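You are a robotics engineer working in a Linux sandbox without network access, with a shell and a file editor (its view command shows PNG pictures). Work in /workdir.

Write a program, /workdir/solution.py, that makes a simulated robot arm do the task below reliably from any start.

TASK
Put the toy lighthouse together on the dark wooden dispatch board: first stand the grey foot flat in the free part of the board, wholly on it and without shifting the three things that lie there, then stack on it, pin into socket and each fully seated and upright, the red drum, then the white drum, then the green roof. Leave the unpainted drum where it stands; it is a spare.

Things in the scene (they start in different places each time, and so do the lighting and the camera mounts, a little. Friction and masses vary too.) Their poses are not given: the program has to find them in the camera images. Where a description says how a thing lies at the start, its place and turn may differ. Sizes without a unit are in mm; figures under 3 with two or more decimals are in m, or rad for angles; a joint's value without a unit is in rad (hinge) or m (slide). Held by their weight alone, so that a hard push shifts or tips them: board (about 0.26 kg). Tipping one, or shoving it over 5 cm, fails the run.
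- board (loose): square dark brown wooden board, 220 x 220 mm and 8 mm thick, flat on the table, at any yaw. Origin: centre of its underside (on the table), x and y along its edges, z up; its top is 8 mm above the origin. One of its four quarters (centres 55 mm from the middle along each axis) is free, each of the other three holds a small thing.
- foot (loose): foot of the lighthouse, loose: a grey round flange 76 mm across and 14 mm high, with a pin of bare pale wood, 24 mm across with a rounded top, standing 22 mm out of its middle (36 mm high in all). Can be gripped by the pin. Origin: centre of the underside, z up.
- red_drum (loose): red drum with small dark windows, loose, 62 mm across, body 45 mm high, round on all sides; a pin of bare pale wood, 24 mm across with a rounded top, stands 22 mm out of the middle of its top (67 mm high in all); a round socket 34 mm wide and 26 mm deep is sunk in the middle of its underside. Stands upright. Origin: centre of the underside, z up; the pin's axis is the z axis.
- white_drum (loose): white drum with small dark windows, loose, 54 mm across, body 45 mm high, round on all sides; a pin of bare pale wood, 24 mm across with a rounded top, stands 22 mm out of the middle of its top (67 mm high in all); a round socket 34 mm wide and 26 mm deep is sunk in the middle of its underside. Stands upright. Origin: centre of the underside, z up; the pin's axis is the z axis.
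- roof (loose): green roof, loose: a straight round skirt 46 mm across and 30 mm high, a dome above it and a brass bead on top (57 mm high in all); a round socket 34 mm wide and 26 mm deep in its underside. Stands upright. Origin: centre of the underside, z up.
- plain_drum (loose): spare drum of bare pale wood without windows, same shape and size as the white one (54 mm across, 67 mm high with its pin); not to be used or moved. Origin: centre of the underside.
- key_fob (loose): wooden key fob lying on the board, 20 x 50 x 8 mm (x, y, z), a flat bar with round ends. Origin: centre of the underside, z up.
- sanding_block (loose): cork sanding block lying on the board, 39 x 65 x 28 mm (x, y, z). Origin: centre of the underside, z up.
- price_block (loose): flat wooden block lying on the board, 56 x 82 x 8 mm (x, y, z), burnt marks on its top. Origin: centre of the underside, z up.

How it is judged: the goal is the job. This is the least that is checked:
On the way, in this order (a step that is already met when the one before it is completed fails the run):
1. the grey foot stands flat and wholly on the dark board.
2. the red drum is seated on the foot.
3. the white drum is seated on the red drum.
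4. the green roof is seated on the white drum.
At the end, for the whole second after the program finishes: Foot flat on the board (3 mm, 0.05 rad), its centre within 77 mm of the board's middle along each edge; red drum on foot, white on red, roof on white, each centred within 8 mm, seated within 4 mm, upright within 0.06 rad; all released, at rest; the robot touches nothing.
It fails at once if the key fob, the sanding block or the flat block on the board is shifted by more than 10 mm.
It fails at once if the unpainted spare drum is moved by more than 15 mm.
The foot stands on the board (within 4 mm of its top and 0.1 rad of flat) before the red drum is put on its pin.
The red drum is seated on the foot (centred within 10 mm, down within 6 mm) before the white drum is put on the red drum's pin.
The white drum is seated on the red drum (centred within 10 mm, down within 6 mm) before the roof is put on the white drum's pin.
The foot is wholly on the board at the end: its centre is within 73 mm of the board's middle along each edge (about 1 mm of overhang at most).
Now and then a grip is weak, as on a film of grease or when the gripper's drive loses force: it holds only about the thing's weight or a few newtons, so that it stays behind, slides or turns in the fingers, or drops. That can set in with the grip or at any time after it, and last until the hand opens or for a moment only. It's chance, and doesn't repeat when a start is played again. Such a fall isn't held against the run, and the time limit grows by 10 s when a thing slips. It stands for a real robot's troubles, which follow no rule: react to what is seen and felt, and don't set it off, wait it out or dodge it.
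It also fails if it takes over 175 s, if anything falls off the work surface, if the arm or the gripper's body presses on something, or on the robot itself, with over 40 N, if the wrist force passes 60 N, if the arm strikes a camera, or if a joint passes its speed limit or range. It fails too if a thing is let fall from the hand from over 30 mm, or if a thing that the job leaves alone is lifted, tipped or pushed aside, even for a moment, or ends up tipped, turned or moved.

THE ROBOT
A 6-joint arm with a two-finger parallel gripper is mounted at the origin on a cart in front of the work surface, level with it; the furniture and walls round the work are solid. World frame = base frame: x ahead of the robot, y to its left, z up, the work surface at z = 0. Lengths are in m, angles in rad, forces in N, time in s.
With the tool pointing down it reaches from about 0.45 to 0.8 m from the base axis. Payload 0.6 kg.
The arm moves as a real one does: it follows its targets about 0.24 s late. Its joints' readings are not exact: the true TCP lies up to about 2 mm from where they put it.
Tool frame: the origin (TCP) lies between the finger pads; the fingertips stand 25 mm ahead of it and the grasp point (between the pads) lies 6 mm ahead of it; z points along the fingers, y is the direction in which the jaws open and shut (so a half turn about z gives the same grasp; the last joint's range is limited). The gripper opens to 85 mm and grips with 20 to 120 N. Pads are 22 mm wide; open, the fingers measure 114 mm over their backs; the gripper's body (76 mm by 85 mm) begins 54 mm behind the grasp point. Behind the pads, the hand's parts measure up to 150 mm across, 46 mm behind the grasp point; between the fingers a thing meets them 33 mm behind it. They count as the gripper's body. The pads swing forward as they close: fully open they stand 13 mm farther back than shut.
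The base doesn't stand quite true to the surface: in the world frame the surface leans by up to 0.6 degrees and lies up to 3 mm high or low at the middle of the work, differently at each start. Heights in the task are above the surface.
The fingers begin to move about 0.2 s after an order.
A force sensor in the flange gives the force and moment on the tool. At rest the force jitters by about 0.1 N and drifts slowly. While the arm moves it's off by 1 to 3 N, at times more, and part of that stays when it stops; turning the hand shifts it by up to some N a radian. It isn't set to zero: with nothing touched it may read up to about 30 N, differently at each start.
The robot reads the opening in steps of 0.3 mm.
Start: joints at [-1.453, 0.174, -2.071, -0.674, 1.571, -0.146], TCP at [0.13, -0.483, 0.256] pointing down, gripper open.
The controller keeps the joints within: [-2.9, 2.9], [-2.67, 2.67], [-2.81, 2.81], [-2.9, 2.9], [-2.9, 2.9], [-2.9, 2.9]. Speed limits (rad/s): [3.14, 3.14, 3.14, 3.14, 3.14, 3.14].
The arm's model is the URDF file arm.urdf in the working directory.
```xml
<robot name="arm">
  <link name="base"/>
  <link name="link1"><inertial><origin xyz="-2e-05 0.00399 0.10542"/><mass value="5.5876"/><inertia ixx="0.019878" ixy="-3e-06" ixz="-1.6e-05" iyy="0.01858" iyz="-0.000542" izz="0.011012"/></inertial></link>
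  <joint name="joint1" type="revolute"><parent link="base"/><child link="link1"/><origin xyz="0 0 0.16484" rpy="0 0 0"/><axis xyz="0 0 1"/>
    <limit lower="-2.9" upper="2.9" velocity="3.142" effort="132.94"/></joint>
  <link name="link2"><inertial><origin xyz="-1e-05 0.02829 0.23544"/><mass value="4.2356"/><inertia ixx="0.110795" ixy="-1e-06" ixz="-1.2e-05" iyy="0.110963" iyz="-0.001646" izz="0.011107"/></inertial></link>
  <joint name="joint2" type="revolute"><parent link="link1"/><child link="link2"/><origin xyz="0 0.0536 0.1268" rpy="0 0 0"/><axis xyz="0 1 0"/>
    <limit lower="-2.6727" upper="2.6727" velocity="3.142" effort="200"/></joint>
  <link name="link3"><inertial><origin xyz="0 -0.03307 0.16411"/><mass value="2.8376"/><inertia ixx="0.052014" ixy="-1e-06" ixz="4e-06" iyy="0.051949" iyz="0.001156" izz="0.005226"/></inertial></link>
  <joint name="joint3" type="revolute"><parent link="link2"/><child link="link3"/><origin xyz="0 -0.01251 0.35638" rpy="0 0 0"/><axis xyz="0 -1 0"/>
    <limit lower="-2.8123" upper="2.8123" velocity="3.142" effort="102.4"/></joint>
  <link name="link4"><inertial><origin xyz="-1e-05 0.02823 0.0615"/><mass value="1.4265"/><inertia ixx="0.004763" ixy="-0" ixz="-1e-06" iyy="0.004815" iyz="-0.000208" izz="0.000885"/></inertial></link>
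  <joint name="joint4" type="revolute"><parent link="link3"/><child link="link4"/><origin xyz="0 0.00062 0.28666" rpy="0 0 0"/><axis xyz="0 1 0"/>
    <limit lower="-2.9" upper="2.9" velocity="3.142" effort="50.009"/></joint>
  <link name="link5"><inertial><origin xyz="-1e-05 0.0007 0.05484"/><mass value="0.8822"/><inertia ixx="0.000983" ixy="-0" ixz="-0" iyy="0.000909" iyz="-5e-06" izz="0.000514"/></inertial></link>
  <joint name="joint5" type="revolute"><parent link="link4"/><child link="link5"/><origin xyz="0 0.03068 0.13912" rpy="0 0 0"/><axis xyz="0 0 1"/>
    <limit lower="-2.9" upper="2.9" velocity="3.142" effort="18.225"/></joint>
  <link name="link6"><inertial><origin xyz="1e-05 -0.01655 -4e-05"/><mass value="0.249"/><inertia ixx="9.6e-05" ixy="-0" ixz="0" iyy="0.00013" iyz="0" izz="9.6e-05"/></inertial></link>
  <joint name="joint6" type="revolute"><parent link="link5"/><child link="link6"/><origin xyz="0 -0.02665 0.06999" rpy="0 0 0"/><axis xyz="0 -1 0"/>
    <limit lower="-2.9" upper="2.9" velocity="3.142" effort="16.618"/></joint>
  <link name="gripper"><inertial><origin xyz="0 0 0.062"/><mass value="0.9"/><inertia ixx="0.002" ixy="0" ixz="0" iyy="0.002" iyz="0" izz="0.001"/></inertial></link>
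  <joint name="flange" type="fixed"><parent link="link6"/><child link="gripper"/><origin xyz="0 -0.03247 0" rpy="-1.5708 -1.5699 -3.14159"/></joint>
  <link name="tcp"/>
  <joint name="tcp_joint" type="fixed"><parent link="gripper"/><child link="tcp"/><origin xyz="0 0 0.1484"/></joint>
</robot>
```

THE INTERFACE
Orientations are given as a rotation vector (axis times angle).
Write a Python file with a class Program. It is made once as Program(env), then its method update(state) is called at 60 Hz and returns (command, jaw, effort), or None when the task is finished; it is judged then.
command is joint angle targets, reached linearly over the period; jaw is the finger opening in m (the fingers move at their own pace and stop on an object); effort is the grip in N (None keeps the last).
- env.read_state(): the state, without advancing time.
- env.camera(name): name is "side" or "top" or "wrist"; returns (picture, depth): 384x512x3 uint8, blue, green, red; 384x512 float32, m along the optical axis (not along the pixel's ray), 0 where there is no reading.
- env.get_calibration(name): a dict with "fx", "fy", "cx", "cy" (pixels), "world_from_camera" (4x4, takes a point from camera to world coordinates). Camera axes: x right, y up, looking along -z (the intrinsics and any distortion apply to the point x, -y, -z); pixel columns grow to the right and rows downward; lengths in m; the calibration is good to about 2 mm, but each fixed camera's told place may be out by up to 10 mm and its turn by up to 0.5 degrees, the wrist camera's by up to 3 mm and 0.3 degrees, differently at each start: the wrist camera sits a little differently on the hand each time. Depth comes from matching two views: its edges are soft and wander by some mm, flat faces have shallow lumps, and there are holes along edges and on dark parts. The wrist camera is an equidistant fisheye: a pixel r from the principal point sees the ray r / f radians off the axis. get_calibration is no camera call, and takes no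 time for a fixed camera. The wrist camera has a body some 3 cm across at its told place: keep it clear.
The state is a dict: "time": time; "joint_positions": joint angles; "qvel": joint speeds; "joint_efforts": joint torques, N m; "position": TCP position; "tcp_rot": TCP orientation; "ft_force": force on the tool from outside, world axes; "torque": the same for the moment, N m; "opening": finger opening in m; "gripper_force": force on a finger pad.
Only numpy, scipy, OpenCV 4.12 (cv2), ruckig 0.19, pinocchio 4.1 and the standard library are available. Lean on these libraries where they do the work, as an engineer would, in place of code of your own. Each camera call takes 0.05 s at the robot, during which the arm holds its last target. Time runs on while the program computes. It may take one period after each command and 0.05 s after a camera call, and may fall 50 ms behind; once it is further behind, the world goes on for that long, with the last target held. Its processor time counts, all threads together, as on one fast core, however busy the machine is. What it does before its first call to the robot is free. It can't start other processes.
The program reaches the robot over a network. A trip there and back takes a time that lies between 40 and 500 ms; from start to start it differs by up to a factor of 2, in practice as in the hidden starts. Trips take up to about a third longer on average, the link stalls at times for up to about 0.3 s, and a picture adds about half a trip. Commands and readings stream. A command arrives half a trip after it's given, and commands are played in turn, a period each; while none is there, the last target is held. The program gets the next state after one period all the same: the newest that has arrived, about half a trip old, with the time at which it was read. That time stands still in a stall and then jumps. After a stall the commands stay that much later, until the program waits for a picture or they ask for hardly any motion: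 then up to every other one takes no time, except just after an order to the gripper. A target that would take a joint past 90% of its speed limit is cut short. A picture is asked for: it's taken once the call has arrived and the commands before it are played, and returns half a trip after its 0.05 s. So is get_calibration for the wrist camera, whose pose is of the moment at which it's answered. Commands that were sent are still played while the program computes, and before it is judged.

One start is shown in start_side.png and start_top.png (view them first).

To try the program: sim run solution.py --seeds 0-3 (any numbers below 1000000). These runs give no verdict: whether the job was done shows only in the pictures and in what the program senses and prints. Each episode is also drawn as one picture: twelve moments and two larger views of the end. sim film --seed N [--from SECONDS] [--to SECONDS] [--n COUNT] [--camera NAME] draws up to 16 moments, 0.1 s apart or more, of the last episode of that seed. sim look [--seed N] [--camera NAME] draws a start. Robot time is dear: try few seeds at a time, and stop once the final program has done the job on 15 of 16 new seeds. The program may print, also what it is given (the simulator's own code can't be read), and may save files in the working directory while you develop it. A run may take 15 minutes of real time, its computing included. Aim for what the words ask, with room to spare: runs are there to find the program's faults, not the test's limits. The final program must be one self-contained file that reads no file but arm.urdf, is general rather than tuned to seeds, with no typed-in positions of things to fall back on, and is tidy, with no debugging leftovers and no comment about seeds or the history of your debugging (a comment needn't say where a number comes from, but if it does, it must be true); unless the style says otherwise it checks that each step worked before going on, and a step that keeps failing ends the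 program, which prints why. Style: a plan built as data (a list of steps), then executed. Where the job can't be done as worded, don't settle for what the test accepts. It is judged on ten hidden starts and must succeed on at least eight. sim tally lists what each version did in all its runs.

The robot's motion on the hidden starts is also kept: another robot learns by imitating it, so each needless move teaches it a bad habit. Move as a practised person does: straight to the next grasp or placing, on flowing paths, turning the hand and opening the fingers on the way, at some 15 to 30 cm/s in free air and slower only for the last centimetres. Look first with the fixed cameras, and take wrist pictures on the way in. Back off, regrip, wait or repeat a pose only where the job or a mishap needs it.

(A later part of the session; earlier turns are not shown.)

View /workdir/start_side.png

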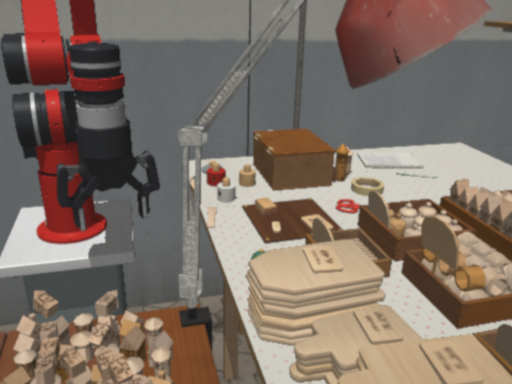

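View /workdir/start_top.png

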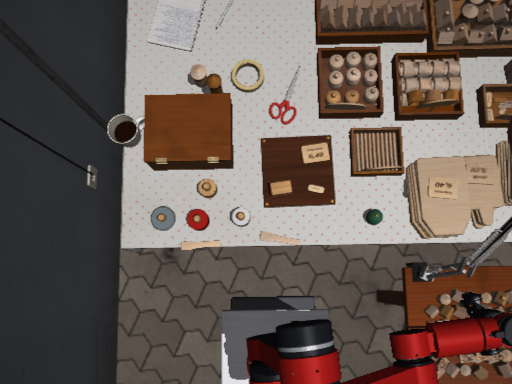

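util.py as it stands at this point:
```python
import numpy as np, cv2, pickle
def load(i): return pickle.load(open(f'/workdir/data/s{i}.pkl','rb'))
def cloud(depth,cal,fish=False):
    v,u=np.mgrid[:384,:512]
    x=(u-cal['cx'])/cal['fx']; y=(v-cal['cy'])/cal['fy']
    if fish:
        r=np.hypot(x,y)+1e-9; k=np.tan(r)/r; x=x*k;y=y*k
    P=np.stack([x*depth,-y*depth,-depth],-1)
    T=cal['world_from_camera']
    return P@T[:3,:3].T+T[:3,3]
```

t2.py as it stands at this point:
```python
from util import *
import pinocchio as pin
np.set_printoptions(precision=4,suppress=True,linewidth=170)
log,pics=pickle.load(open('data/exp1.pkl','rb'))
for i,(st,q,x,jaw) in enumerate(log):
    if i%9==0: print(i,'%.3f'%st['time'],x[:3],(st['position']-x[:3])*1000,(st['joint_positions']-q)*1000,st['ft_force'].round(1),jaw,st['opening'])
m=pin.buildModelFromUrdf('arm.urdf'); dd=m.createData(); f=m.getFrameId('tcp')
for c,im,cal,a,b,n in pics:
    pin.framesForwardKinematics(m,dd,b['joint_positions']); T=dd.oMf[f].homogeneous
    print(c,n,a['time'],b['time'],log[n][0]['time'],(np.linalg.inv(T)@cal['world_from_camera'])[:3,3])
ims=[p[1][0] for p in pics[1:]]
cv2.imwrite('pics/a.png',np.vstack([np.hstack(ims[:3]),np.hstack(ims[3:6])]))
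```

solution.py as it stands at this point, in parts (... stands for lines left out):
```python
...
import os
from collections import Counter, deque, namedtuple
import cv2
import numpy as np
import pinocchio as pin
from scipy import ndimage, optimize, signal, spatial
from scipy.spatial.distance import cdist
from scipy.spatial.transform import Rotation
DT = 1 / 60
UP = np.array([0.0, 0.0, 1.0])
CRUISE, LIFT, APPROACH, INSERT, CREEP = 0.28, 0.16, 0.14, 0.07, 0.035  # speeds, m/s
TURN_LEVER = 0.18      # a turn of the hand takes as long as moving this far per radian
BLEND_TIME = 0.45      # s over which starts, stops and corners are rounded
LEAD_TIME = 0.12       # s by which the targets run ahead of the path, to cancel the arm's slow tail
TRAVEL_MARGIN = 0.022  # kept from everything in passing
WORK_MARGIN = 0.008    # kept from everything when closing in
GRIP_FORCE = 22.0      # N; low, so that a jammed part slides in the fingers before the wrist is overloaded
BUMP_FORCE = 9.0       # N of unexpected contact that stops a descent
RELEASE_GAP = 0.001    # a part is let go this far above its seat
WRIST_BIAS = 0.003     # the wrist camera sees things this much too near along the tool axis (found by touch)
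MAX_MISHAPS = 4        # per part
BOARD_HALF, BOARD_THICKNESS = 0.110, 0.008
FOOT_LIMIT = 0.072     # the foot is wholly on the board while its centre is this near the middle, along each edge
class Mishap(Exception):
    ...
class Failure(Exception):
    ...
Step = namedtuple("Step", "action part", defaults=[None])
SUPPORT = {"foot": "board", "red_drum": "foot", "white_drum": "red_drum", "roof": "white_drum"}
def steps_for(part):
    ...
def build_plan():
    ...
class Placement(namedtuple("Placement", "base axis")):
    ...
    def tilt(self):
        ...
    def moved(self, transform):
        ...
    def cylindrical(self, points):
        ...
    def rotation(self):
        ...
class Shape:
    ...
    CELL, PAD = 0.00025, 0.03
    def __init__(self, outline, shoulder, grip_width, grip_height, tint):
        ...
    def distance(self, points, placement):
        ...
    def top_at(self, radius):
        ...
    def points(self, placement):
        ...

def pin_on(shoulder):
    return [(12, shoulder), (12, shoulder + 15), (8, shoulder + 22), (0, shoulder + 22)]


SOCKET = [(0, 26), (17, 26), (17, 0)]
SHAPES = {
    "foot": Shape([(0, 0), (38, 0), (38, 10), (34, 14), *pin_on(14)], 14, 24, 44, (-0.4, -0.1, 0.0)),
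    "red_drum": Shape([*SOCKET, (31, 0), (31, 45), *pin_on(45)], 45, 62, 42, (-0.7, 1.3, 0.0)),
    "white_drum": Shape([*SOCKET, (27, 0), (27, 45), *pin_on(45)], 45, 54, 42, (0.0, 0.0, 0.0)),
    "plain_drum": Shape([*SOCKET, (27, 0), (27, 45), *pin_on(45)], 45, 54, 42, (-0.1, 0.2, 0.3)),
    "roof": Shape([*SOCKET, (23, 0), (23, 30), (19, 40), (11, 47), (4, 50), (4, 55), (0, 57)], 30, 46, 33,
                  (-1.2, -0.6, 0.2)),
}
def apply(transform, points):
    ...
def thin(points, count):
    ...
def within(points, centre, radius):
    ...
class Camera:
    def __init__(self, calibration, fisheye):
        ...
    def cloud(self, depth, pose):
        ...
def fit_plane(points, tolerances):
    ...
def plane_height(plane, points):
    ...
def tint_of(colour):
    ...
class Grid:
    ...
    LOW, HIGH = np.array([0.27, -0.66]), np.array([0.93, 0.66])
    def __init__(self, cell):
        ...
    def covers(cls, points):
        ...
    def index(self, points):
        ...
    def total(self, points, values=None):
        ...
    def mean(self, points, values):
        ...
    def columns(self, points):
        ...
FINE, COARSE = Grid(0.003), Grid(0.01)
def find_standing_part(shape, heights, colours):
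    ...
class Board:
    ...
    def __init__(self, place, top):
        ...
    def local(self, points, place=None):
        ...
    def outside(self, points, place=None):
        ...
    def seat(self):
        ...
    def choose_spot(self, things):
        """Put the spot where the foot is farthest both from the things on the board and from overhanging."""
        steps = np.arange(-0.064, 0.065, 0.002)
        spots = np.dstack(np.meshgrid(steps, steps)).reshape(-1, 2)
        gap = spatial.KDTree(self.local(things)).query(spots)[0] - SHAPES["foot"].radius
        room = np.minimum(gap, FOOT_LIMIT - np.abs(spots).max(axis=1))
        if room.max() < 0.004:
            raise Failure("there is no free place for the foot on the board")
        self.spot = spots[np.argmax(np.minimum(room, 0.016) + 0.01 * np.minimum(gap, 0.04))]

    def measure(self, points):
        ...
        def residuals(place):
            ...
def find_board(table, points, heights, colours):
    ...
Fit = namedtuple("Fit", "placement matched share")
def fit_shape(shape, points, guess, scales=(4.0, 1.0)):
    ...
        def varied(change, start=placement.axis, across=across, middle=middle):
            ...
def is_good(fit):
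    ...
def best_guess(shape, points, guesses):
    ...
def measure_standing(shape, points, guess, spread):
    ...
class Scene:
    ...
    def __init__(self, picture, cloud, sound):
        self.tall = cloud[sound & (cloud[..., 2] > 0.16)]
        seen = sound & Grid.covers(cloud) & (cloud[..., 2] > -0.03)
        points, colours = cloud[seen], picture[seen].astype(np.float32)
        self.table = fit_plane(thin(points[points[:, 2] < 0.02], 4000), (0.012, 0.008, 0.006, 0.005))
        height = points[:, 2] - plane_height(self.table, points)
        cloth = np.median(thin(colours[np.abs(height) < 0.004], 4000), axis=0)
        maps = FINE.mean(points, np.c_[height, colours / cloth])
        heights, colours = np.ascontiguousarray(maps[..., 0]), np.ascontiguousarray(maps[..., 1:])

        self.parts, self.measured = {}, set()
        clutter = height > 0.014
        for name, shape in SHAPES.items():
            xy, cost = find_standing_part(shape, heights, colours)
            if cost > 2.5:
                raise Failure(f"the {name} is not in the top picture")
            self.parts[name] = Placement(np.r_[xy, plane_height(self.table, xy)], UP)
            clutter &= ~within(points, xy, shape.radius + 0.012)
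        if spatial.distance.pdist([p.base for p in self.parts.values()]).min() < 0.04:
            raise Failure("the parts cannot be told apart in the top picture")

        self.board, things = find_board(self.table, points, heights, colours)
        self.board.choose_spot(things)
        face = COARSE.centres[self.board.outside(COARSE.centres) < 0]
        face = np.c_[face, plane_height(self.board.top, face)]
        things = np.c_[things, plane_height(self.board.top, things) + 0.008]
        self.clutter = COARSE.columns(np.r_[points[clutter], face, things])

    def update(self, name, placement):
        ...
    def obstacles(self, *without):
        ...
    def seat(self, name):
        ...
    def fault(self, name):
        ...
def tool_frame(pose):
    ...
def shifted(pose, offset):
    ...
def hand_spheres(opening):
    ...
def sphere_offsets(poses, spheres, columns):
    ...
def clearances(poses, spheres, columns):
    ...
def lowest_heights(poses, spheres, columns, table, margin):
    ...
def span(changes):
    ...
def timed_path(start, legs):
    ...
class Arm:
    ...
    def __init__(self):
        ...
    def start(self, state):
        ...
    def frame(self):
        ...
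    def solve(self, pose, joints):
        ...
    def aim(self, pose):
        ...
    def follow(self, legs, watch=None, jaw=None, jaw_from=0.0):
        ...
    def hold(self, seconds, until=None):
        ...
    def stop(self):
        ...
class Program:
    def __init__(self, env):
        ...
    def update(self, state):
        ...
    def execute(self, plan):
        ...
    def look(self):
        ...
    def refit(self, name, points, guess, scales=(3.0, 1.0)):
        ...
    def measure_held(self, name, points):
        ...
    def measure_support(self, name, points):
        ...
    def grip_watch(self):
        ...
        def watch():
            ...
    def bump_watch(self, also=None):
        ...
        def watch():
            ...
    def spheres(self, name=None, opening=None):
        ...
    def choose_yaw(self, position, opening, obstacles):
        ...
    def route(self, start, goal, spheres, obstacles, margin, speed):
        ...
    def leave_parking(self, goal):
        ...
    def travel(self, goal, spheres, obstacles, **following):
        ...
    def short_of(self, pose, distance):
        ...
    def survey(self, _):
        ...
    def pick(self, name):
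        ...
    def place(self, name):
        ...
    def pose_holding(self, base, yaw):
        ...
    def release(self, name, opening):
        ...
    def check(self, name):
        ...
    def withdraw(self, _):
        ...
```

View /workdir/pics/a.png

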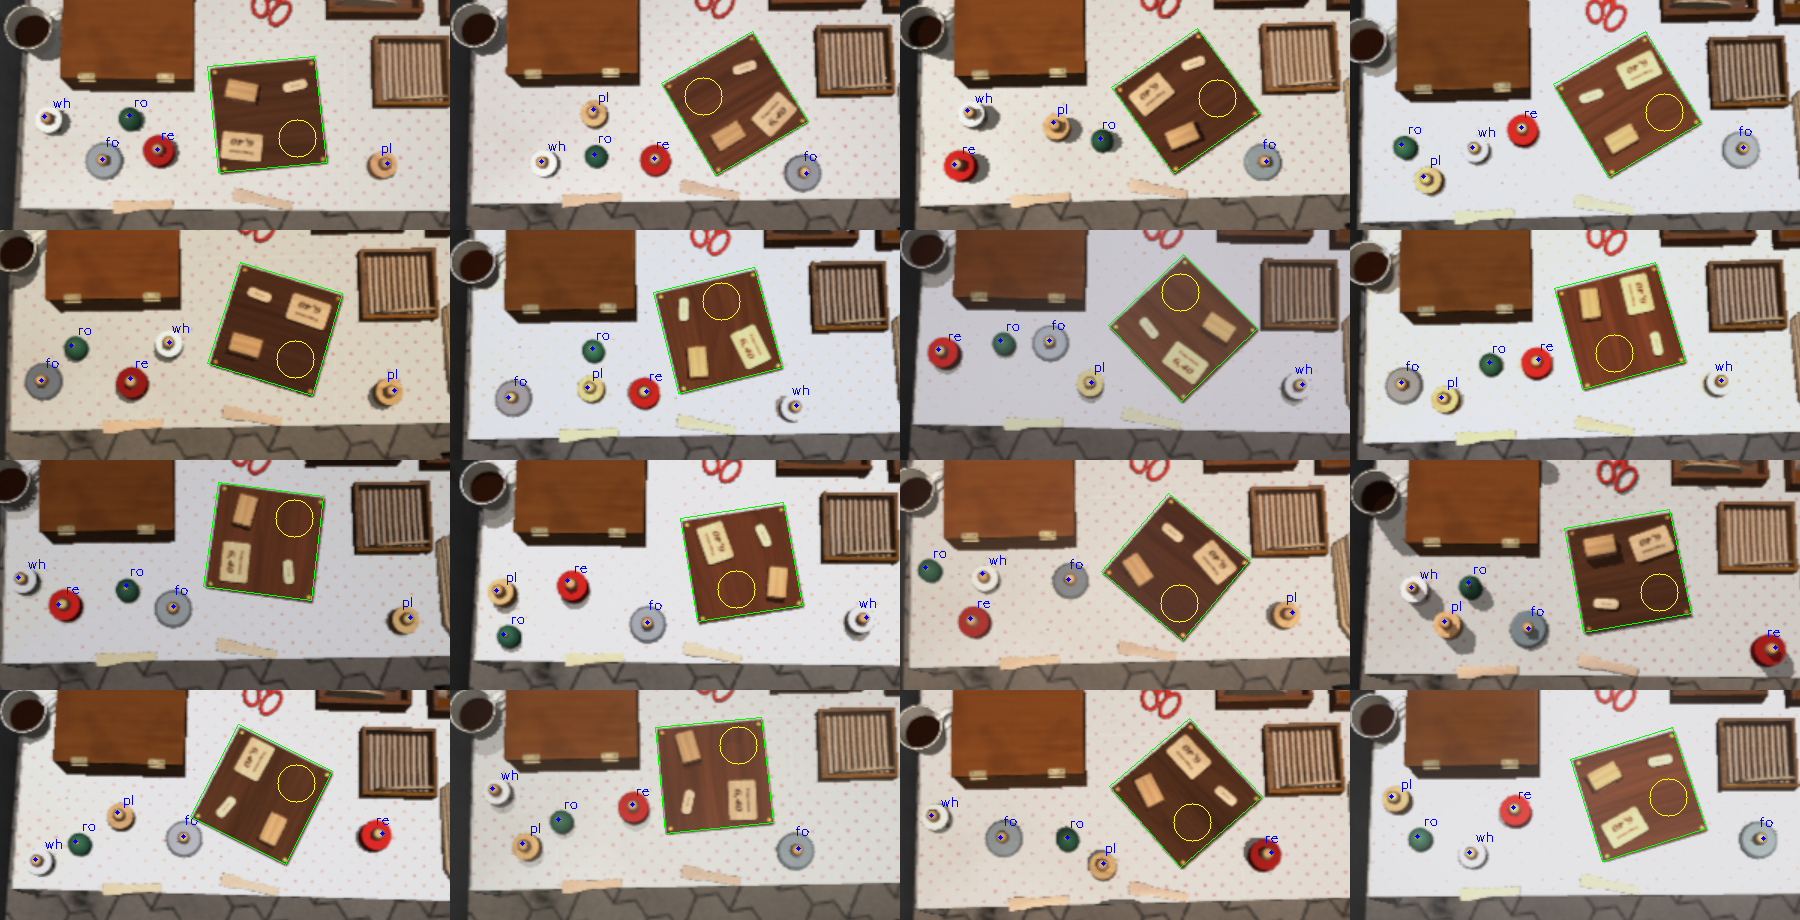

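```bash
cd /workdir; python3 - <<'E'
s=open('solution.py').read()
s=s.replace("(-0.4, -0.1, 0.0)","(-0.35, 0.0, 0.0)").replace("(-0.7, 1.3, 0.0)","(-1.0, 1.2, 0.1)").replace("(0.0, 0.0, 0.0)),\n    \"plain","(-0.05, 0.0, 0.0)),\n    \"plain").replace("(-0.1, 0.2, 0.3)","(-0.3, 0.2, 0.35)").replace("(-1.2, -0.6, 0.2)","(-1.1, -0.5, 0.25)")
s=s.replace("""        self.spot = spots[np.argmax(np.minimum(room, 0.016) + 0.01 * np.minimum(gap, 0.04))]""","""        off_centre = np.linalg.norm(np.abs(spots) - BOARD_HALF / 2, axis=1)
        self.spot = spots[np.argmax(np.minimum(room, 0.016) - 0.05 * off_centre)]""").replace('"""Put the spot where the foot is farthest both from the things on the board and from overhanging."""','"""Put the spot near a quarter\'s centre, with room both to the things on the board and to the edges."""')
open('solution.py','w').write(s)
E
cat > t9.py <<'E'
from util import *
import solution as S, time, cProfile, pstats
cv2.setNumThreads(1)
np.set_printoptions(precision=2,suppress=True,linewidth=170)
log,pics=pickle.load(open('data/exp1.pkl','rb'))
c,(im,dep),cal,_,_,_=pics[0]; cam=S.Camera(cal,False)
pr=cProfile.Profile(); pr.enable(); sc=S.Scene(im,*cam.cloud(dep,cam.pose)); pr.disable(); pstats.Stats(pr).sort_stats('tottime').print_stats(10)
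print({n:p.base*1000 for n,p in sc.parts.items()}, sc.board.place*1000)
import copy
for c,(im,dep),cal,_,_,_ in pics[1:]:
    cam=S.Camera(cal,True); P,ok=cam.cloud(dep,cam.pose); P=P[ok&(P[...,2]<0.09)]
    print()
    for n in S.SHAPES:
        t=time.time(); f=S.measure_standing(S.SHAPES[n],P,sc.parts[n],0.03); print(n,f.placement.base*1000,f.placement.axis*100,f.matched,'%.2f %.3fs'%(f.share,time.time()-t))
    b=copy.deepcopy(sc.board); b.top[2]+=0.003
    try: t=time.time(); b.measure(P); print('board',b.place*1000,b.seat()*1000,time.time()-t)
    except Exception as e: print(e)
E
OMP_NUM_THREADS=1 python3 t9.py
```

```text
Traceback (most recent call last):
  File "/workdir/t9.py", line 7, in <module>
    pr=cProfile.Profile(); pr.enable(); sc=S.Scene(im,*cam.cloud(dep,cam.pose)); pr.disable(); pstats.Stats(pr).sort_stats('tottime').print_stats(10)
                                           ~~~~~~~^^^^^^^^^^^^^^^^^^^^^^^^^^^^^
  File "/workdir/solution.py", line 365, in __init__
    raise Failure(f"the {name} is not in the top picture")
solution.Failure: the red_drum is not in the top picture
```

```bash
cd /workdir; grep -n "SHAPES = " -A9 solution.py; wc -l solution.py; python3 - <<'E'
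from util import *
import solution as S
log,pics=pickle.load(open('data/exp1.pkl','rb'))
c,(im,dep),cal,_,_,_=pics[0]; cam=S.Camera(cal,False)
orig=S.find_standing_part
def f(shape,h,c):
    xy,cost=orig(shape,h,c); print(xy,cost,h.min(),h.max(),np.isnan(h).sum()); return xy,cost
S.find_standing_part=f
try: S.Scene(im,*cam.cloud(dep,cam.pose))
except Exception as e: print(e)
d=load(0); print(cal,d['top_cal'])
cv2.imwrite('pics/a.png',np.hstack([im,d['top'][0]]))
E
```

View /workdir/pics/a.png

```text
124:SHAPES = {
125-    "foot": Shape([(0, 0), (38, 0), (38, 10), (34, 14), *pin_on(14)], 14, 24, 44, (-0.35, 0.0, 0.0)),
126-    "red_drum": Shape([*SOCKET, (31, 0), (31, 45), *pin_on(45)], 45, 62, 42, (-1.0, 1.2, 0.1)),
127-    "white_drum": Shape([*SOCKET, (27, 0), (27, 45), *pin_on(45)], 45, 54, 42, (-0.05, 0.0, 0.0)),
128-    "plain_drum": Shape([*SOCKET, (27, 0), (27, 45), *pin_on(45)], 45, 54, 42, (-0.3, 0.2, 0.35)),
129-    "roof": Shape([*SOCKET, (23, 0), (23, 30), (19, 40), (11, 47), (4, 50), (4, 55), (0, 57)], 30, 46, 33,
130-                  (-1.1, -0.5, 0.25)),
131-}
132-
133-
780 solution.py
[ 0.4215 -0.3015] 1.5073441262886738 -0.039976556 0.17175354 0
[ 0.5535 -0.1335] 4.583915301350142 -0.039976556 0.17175354 0
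the red_drum is not in the top picture
{'fx': 297.3186396354542, 'fy': 297.3186396354542, 'cx': 256.45303943801247, 'cy': 187.72300322461822, 'world_from_camera': array([[-9.99999582e-01, -5.87367757e-04,  7.01334907e-04,
         4.93501756e-01],
       [ 3.25565443e-04, -9.44957334e-01, -3.27193415e-01,
        -2.60015470e-01],
       [ 8.54914426e-04, -3.27193050e-01,  9.44957130e-01,
         2.39235674e-01],
       [ 0.00000000e+00,  0.00000000e+00,  0.00000000e+00,
         1.00000000e+00]])} {'fx': 517.2301014888474, 'fy': 517.2301014888474, 'cx': 258.09128891533464, 'cy': 194.31314036438613, 'world_from_camera': array([[-2.37578087e-04,  9.86159230e-01, -1.65800833e-01,
         2.60279378e-01],
       [-9.99992550e-01, -8.73093779e-04, -3.76013294e-03,
         4.45924503e-02],
       [-3.85284948e-03,  1.65798704e-01,  9.86152090e-01,
         1.56911370e+00],
       [ 0.00000000e+00,  0.00000000e+00,  0.00000000e+00,
         1.00000000e+00]])}
```

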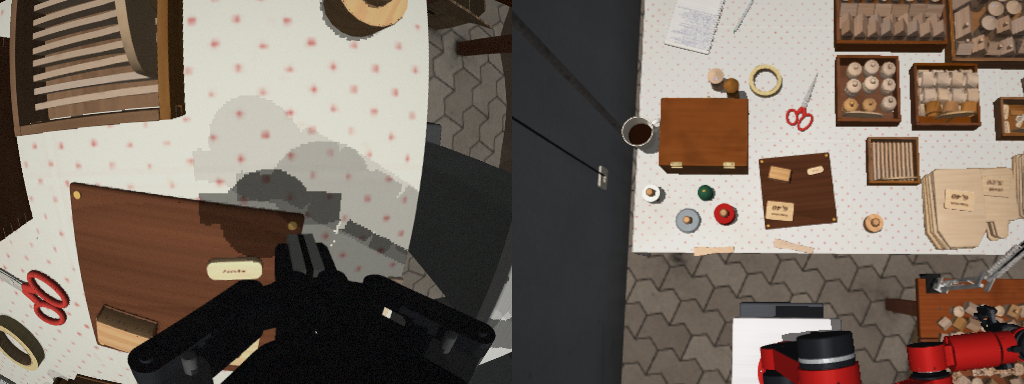

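```bash
cd /workdir; sed -i 's/if cost > 2.5:/if cost > 1.5:/' solution.py; mkdir -p runs; cat > devhead.py <<'E'

import pickle, time as _time
_Base = Program
class _Env:
    def __init__(s, env): s.env=env; s.pics=[]
    def __getattr__(s, n): return getattr(s.env, n)
    def camera(s, n):
        r=s.env.camera(n); s.pics.append((n,r,s.env.read_state())); return r
_fit=fit_shape
VERBOSE=True
def fit_shape(shape, points, guess, *a, **k):
    t=_time.process_time(); f=_fit(shape, points, guess, *a, **k)
    name=[n for n in SHAPES if SHAPES[n] is shape][0]
    if VERBOSE: print('   fit %-10s'%name,(f.placement.base*1000).round(1),'d',((f.placement.base-guess.base)*1000).round(1),'ax',(f.placement.axis[:2]*100).round(1),f.matched,'%.2f %.0fms'%(f.share,(_time.process_time()-t)*1000))
    return f
class Program(_Base):
    def __init__(s, env):
        s.log=[]; s.tag=''; s.id=_time.time_ns()%10**9
        super().__init__(_Env(env))
        for n in ('survey','pick','place','check','withdraw','recover'):
            if hasattr(s,n): s.wrap(n)
    def wrap(s,n):
        f=getattr(s,n)
        def g(p):
            s.tag=f'{n} {p}'; s.tick0=len(s.log)
            if VERBOSE: print('%.2f'%s.arm.state['time'],s.tag,s.arm.pose.round(3))
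            yield from f(p)
        setattr(s,n,g)
    def inject(s,r): return r
    def update(s, st):
        t=_time.process_time(); r=super().update(st)
        s.log.append((st,s.arm.pose.copy(),s.arm.jaw,s.tag,_time.process_time()-t))
        if r is None:
            pickle.dump(dict(log=s.log,pics=s.env.pics,mount=s.mount,cal={c:s.env.get_calibration(c) for c in ('top','wrist')}),open(f'/workdir/runs/{s.id}.pkl','wb'))
            print('saved',s.id, 'foot on board',(s.scene.board.local(s.scene.parts['foot'].base)*1000).round(1), 'offsets',[((s.scene.parts[n].base-s.scene.seat(n))*1000).round(1).tolist() for n in SUPPORT])
            return r
        return s.inject(r)
E
cat solution.py devhead.py > dev.py; sim run dev.py --seeds 0-0
```

```text
seed 0: stopped at 3.88 s: the arm or the gripper's body pressed on something with over 40 N (3.88 s, 0.26 s of it while the program computed)
  peaks (forces smoothed over 0.04 s; joint_speed as a share of its limit): {'wrist_N': 12.28, 'joint_speed': 0.78}
  printed:
    0.11 survey None [ 0.129 -0.478  0.248 -1.308  0.021]
    0.58 pick foot [ 0.129 -0.478  0.248 -1.308  0.021]
seed 0 drawn, picture: /workdir/pics/film_21_0.png
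1 run
```

View /workdir/pics/film_21_0.png

```bash
cd /workdir; cat > t10.py <<'E'
from util import *
import solution as S
np.set_printoptions(precision=3,suppress=True,linewidth=170)
class Env:
    def __init__(s,d): s.d=d
    def get_calibration(s,n): return s.d[n+'_cal']
    def read_state(s): return s.d['state']
    def camera(s,n):
        if n=='wrist': raise StopAsyncIteration
        return s.d[n]
d=load(0); p=S.Program(Env(d)); i=0
try:
    while True:
        p.update(d['state']); i+=1
        if i%10==0: print(i,p.arm.pose,p.arm.joints,p.arm.data.oMi[4].translation)
except StopAsyncIteration: pass
E
python3 t10.py
```

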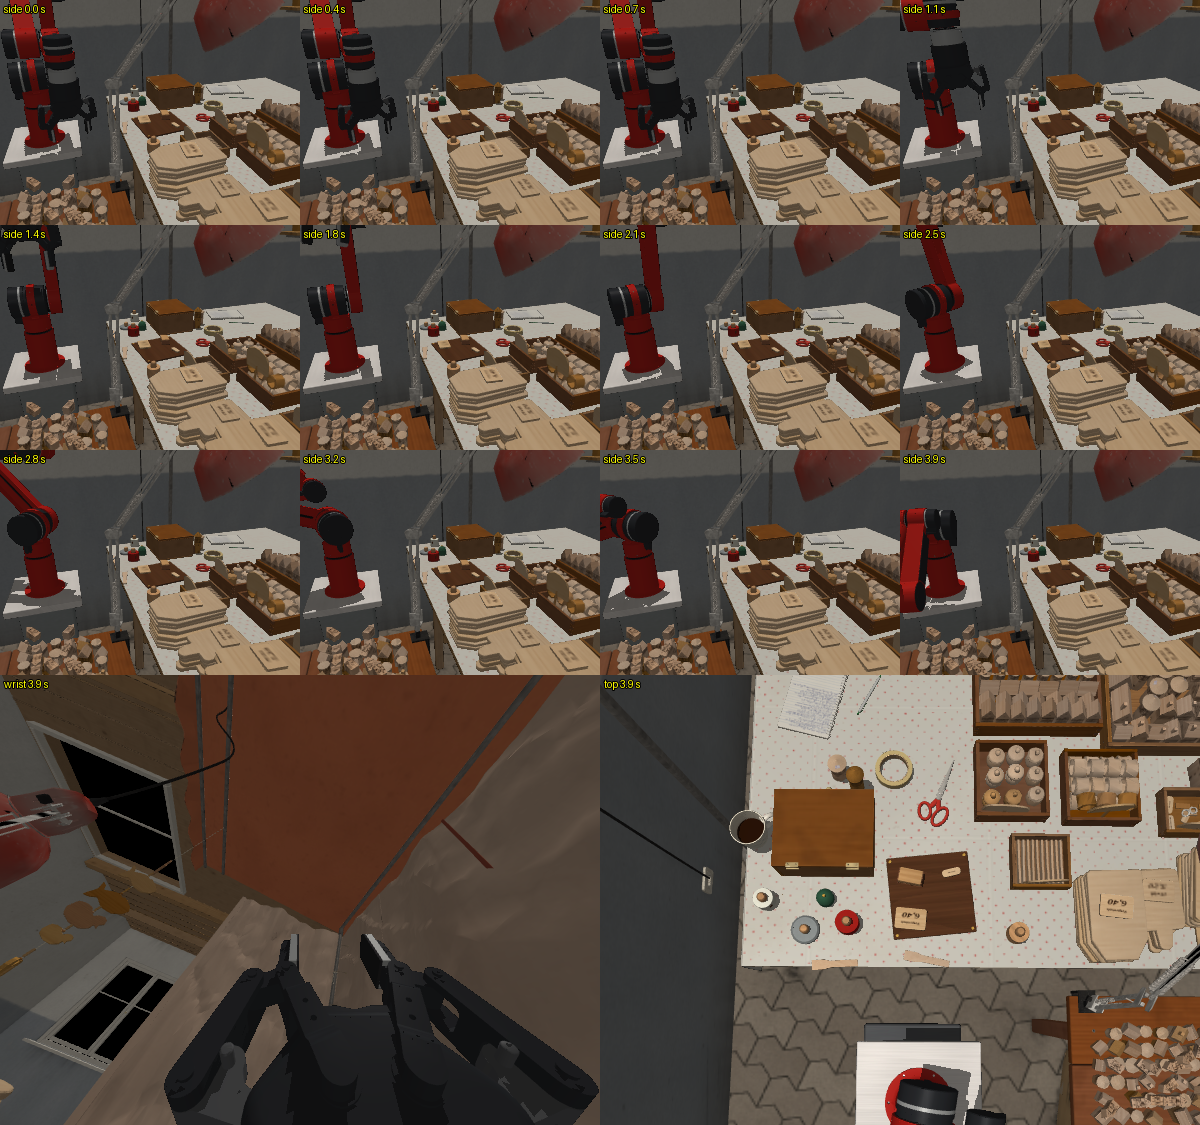

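```text
10 [ 0.129 -0.475  0.248 -1.306  0.02 ] [-183.881 -159.89  -384.411  104.979  270.568 -461.732] [0. 0. 0.]
20 [ 0.128 -0.449  0.248 -1.289  0.016] [  75.364 -621.868 -959.503  358.757  309.129 -661.93 ] [0. 0. 0.]
30 [ 0.126 -0.404  0.248 -1.26   0.01 ] [  400.294 -1151.961 -2211.712  -513.231   589.331 -1060.462] [0. 0. 0.]
40 [ 0.125 -0.358  0.248 -1.229  0.005] [  403.433 -1459.276 -2825.022  -778.372   501.974  -932.745] [0. 0. 0.]
50 [ 0.137 -0.322  0.248 -1.168  0.001] [  522.066 -1245.953 -2482.409  -224.793   717.486  -834.813] [0. 0. 0.]
60 [ 0.17  -0.3    0.248 -1.058  0.   ] [  445.021  -737.457 -1310.06    437.255   737.993  -660.745] [0. 0. 0.]
70 [ 0.204 -0.277  0.248 -0.938  0.   ] [  271.533  -305.685 -1345.104   -24.919   671.587  -629.18 ] [0. 0. 0.]
80 [ 0.235 -0.251  0.248 -0.819  0.   ] [ 422.156  247.854 -428.251 -248.066  710.734  -24.153] [0. 0. 0.]
90 [ 0.257 -0.217  0.243 -0.708  0.   ] [ 250.138  448.211  -50.929 -130.603  448.768  282.266] [0. 0. 0.]
100 [ 0.272 -0.178  0.234 -0.605  0.   ] [208.607 537.441  52.479 -20.66  527.259 341.776] [0. 0. 0.]
110 [ 0.286 -0.138  0.225 -0.501  0.   ] [176.153 714.823 376.157 196.209 535.267 170.185] [0. 0. 0.]
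120 [ 0.3   -0.099  0.215 -0.398  0.   ] [  81.025  811.523 -108.598 -330.159  499.892   40.639] [0. 0. 0.]
130 [ 0.314 -0.06   0.206 -0.295  0.   ] [  65.048  701.924 -481.86  -568.86   554.337   45.375] [0. 0. 0.]
140 [ 0.328 -0.02   0.197 -0.192  0.   ] [  62.323  840.084 -599.048 -909.888  667.134  -51.82 ] [0. 0. 0.]
150 [ 0.342  0.019  0.188 -0.089  0.   ] [ 121.384  754.263 -511.55  -731.499  594.111   22.06 ] [0. 0. 0.]
160 [0.356 0.059 0.178 0.014 0.   ] [ 130.686  322.34  -592.325 -376.56   608.772  157.23 ] [0. 0. 0.]
170 [0.37  0.098 0.169 0.117 0.   ] [  252.32     -9.836 -1021.188 -1079.358   384.871   559.692] [0. 0. 0.]
180 [0.384 0.137 0.16  0.22  0.   ] [ 267.439  -66.048 -684.596 -557.125  404.85   439.831] [0. 0. 0.]
190 [0.398 0.177 0.151 0.323 0.   ] [  548.993  -261.391 -1574.716 -1306.759   483.449  1572.8  ] [0. 0. 0.]
200 [0.412 0.216 0.142 0.426 0.   ] [  603.403  -793.455 -1620.573  -784.729   334.133  1746.09 ] [0. 0. 0.]
210 [0.426 0.254 0.133 0.527 0.   ] [  663.474  -731.115 -1489.943  -874.902   319.254  1606.76 ] [0. 0. 0.]
220 [0.434 0.277 0.127 0.586 0.   ] [  614.946  -604.311 -1037.696  -116.559   380.346  1918.227] [0. 0. 0.]
230 [0.435 0.28  0.127 0.593 0.   ] [ 640.723 -104.902 -348.843  425.712  398.119 1726.608] [0. 0. 0.]
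```

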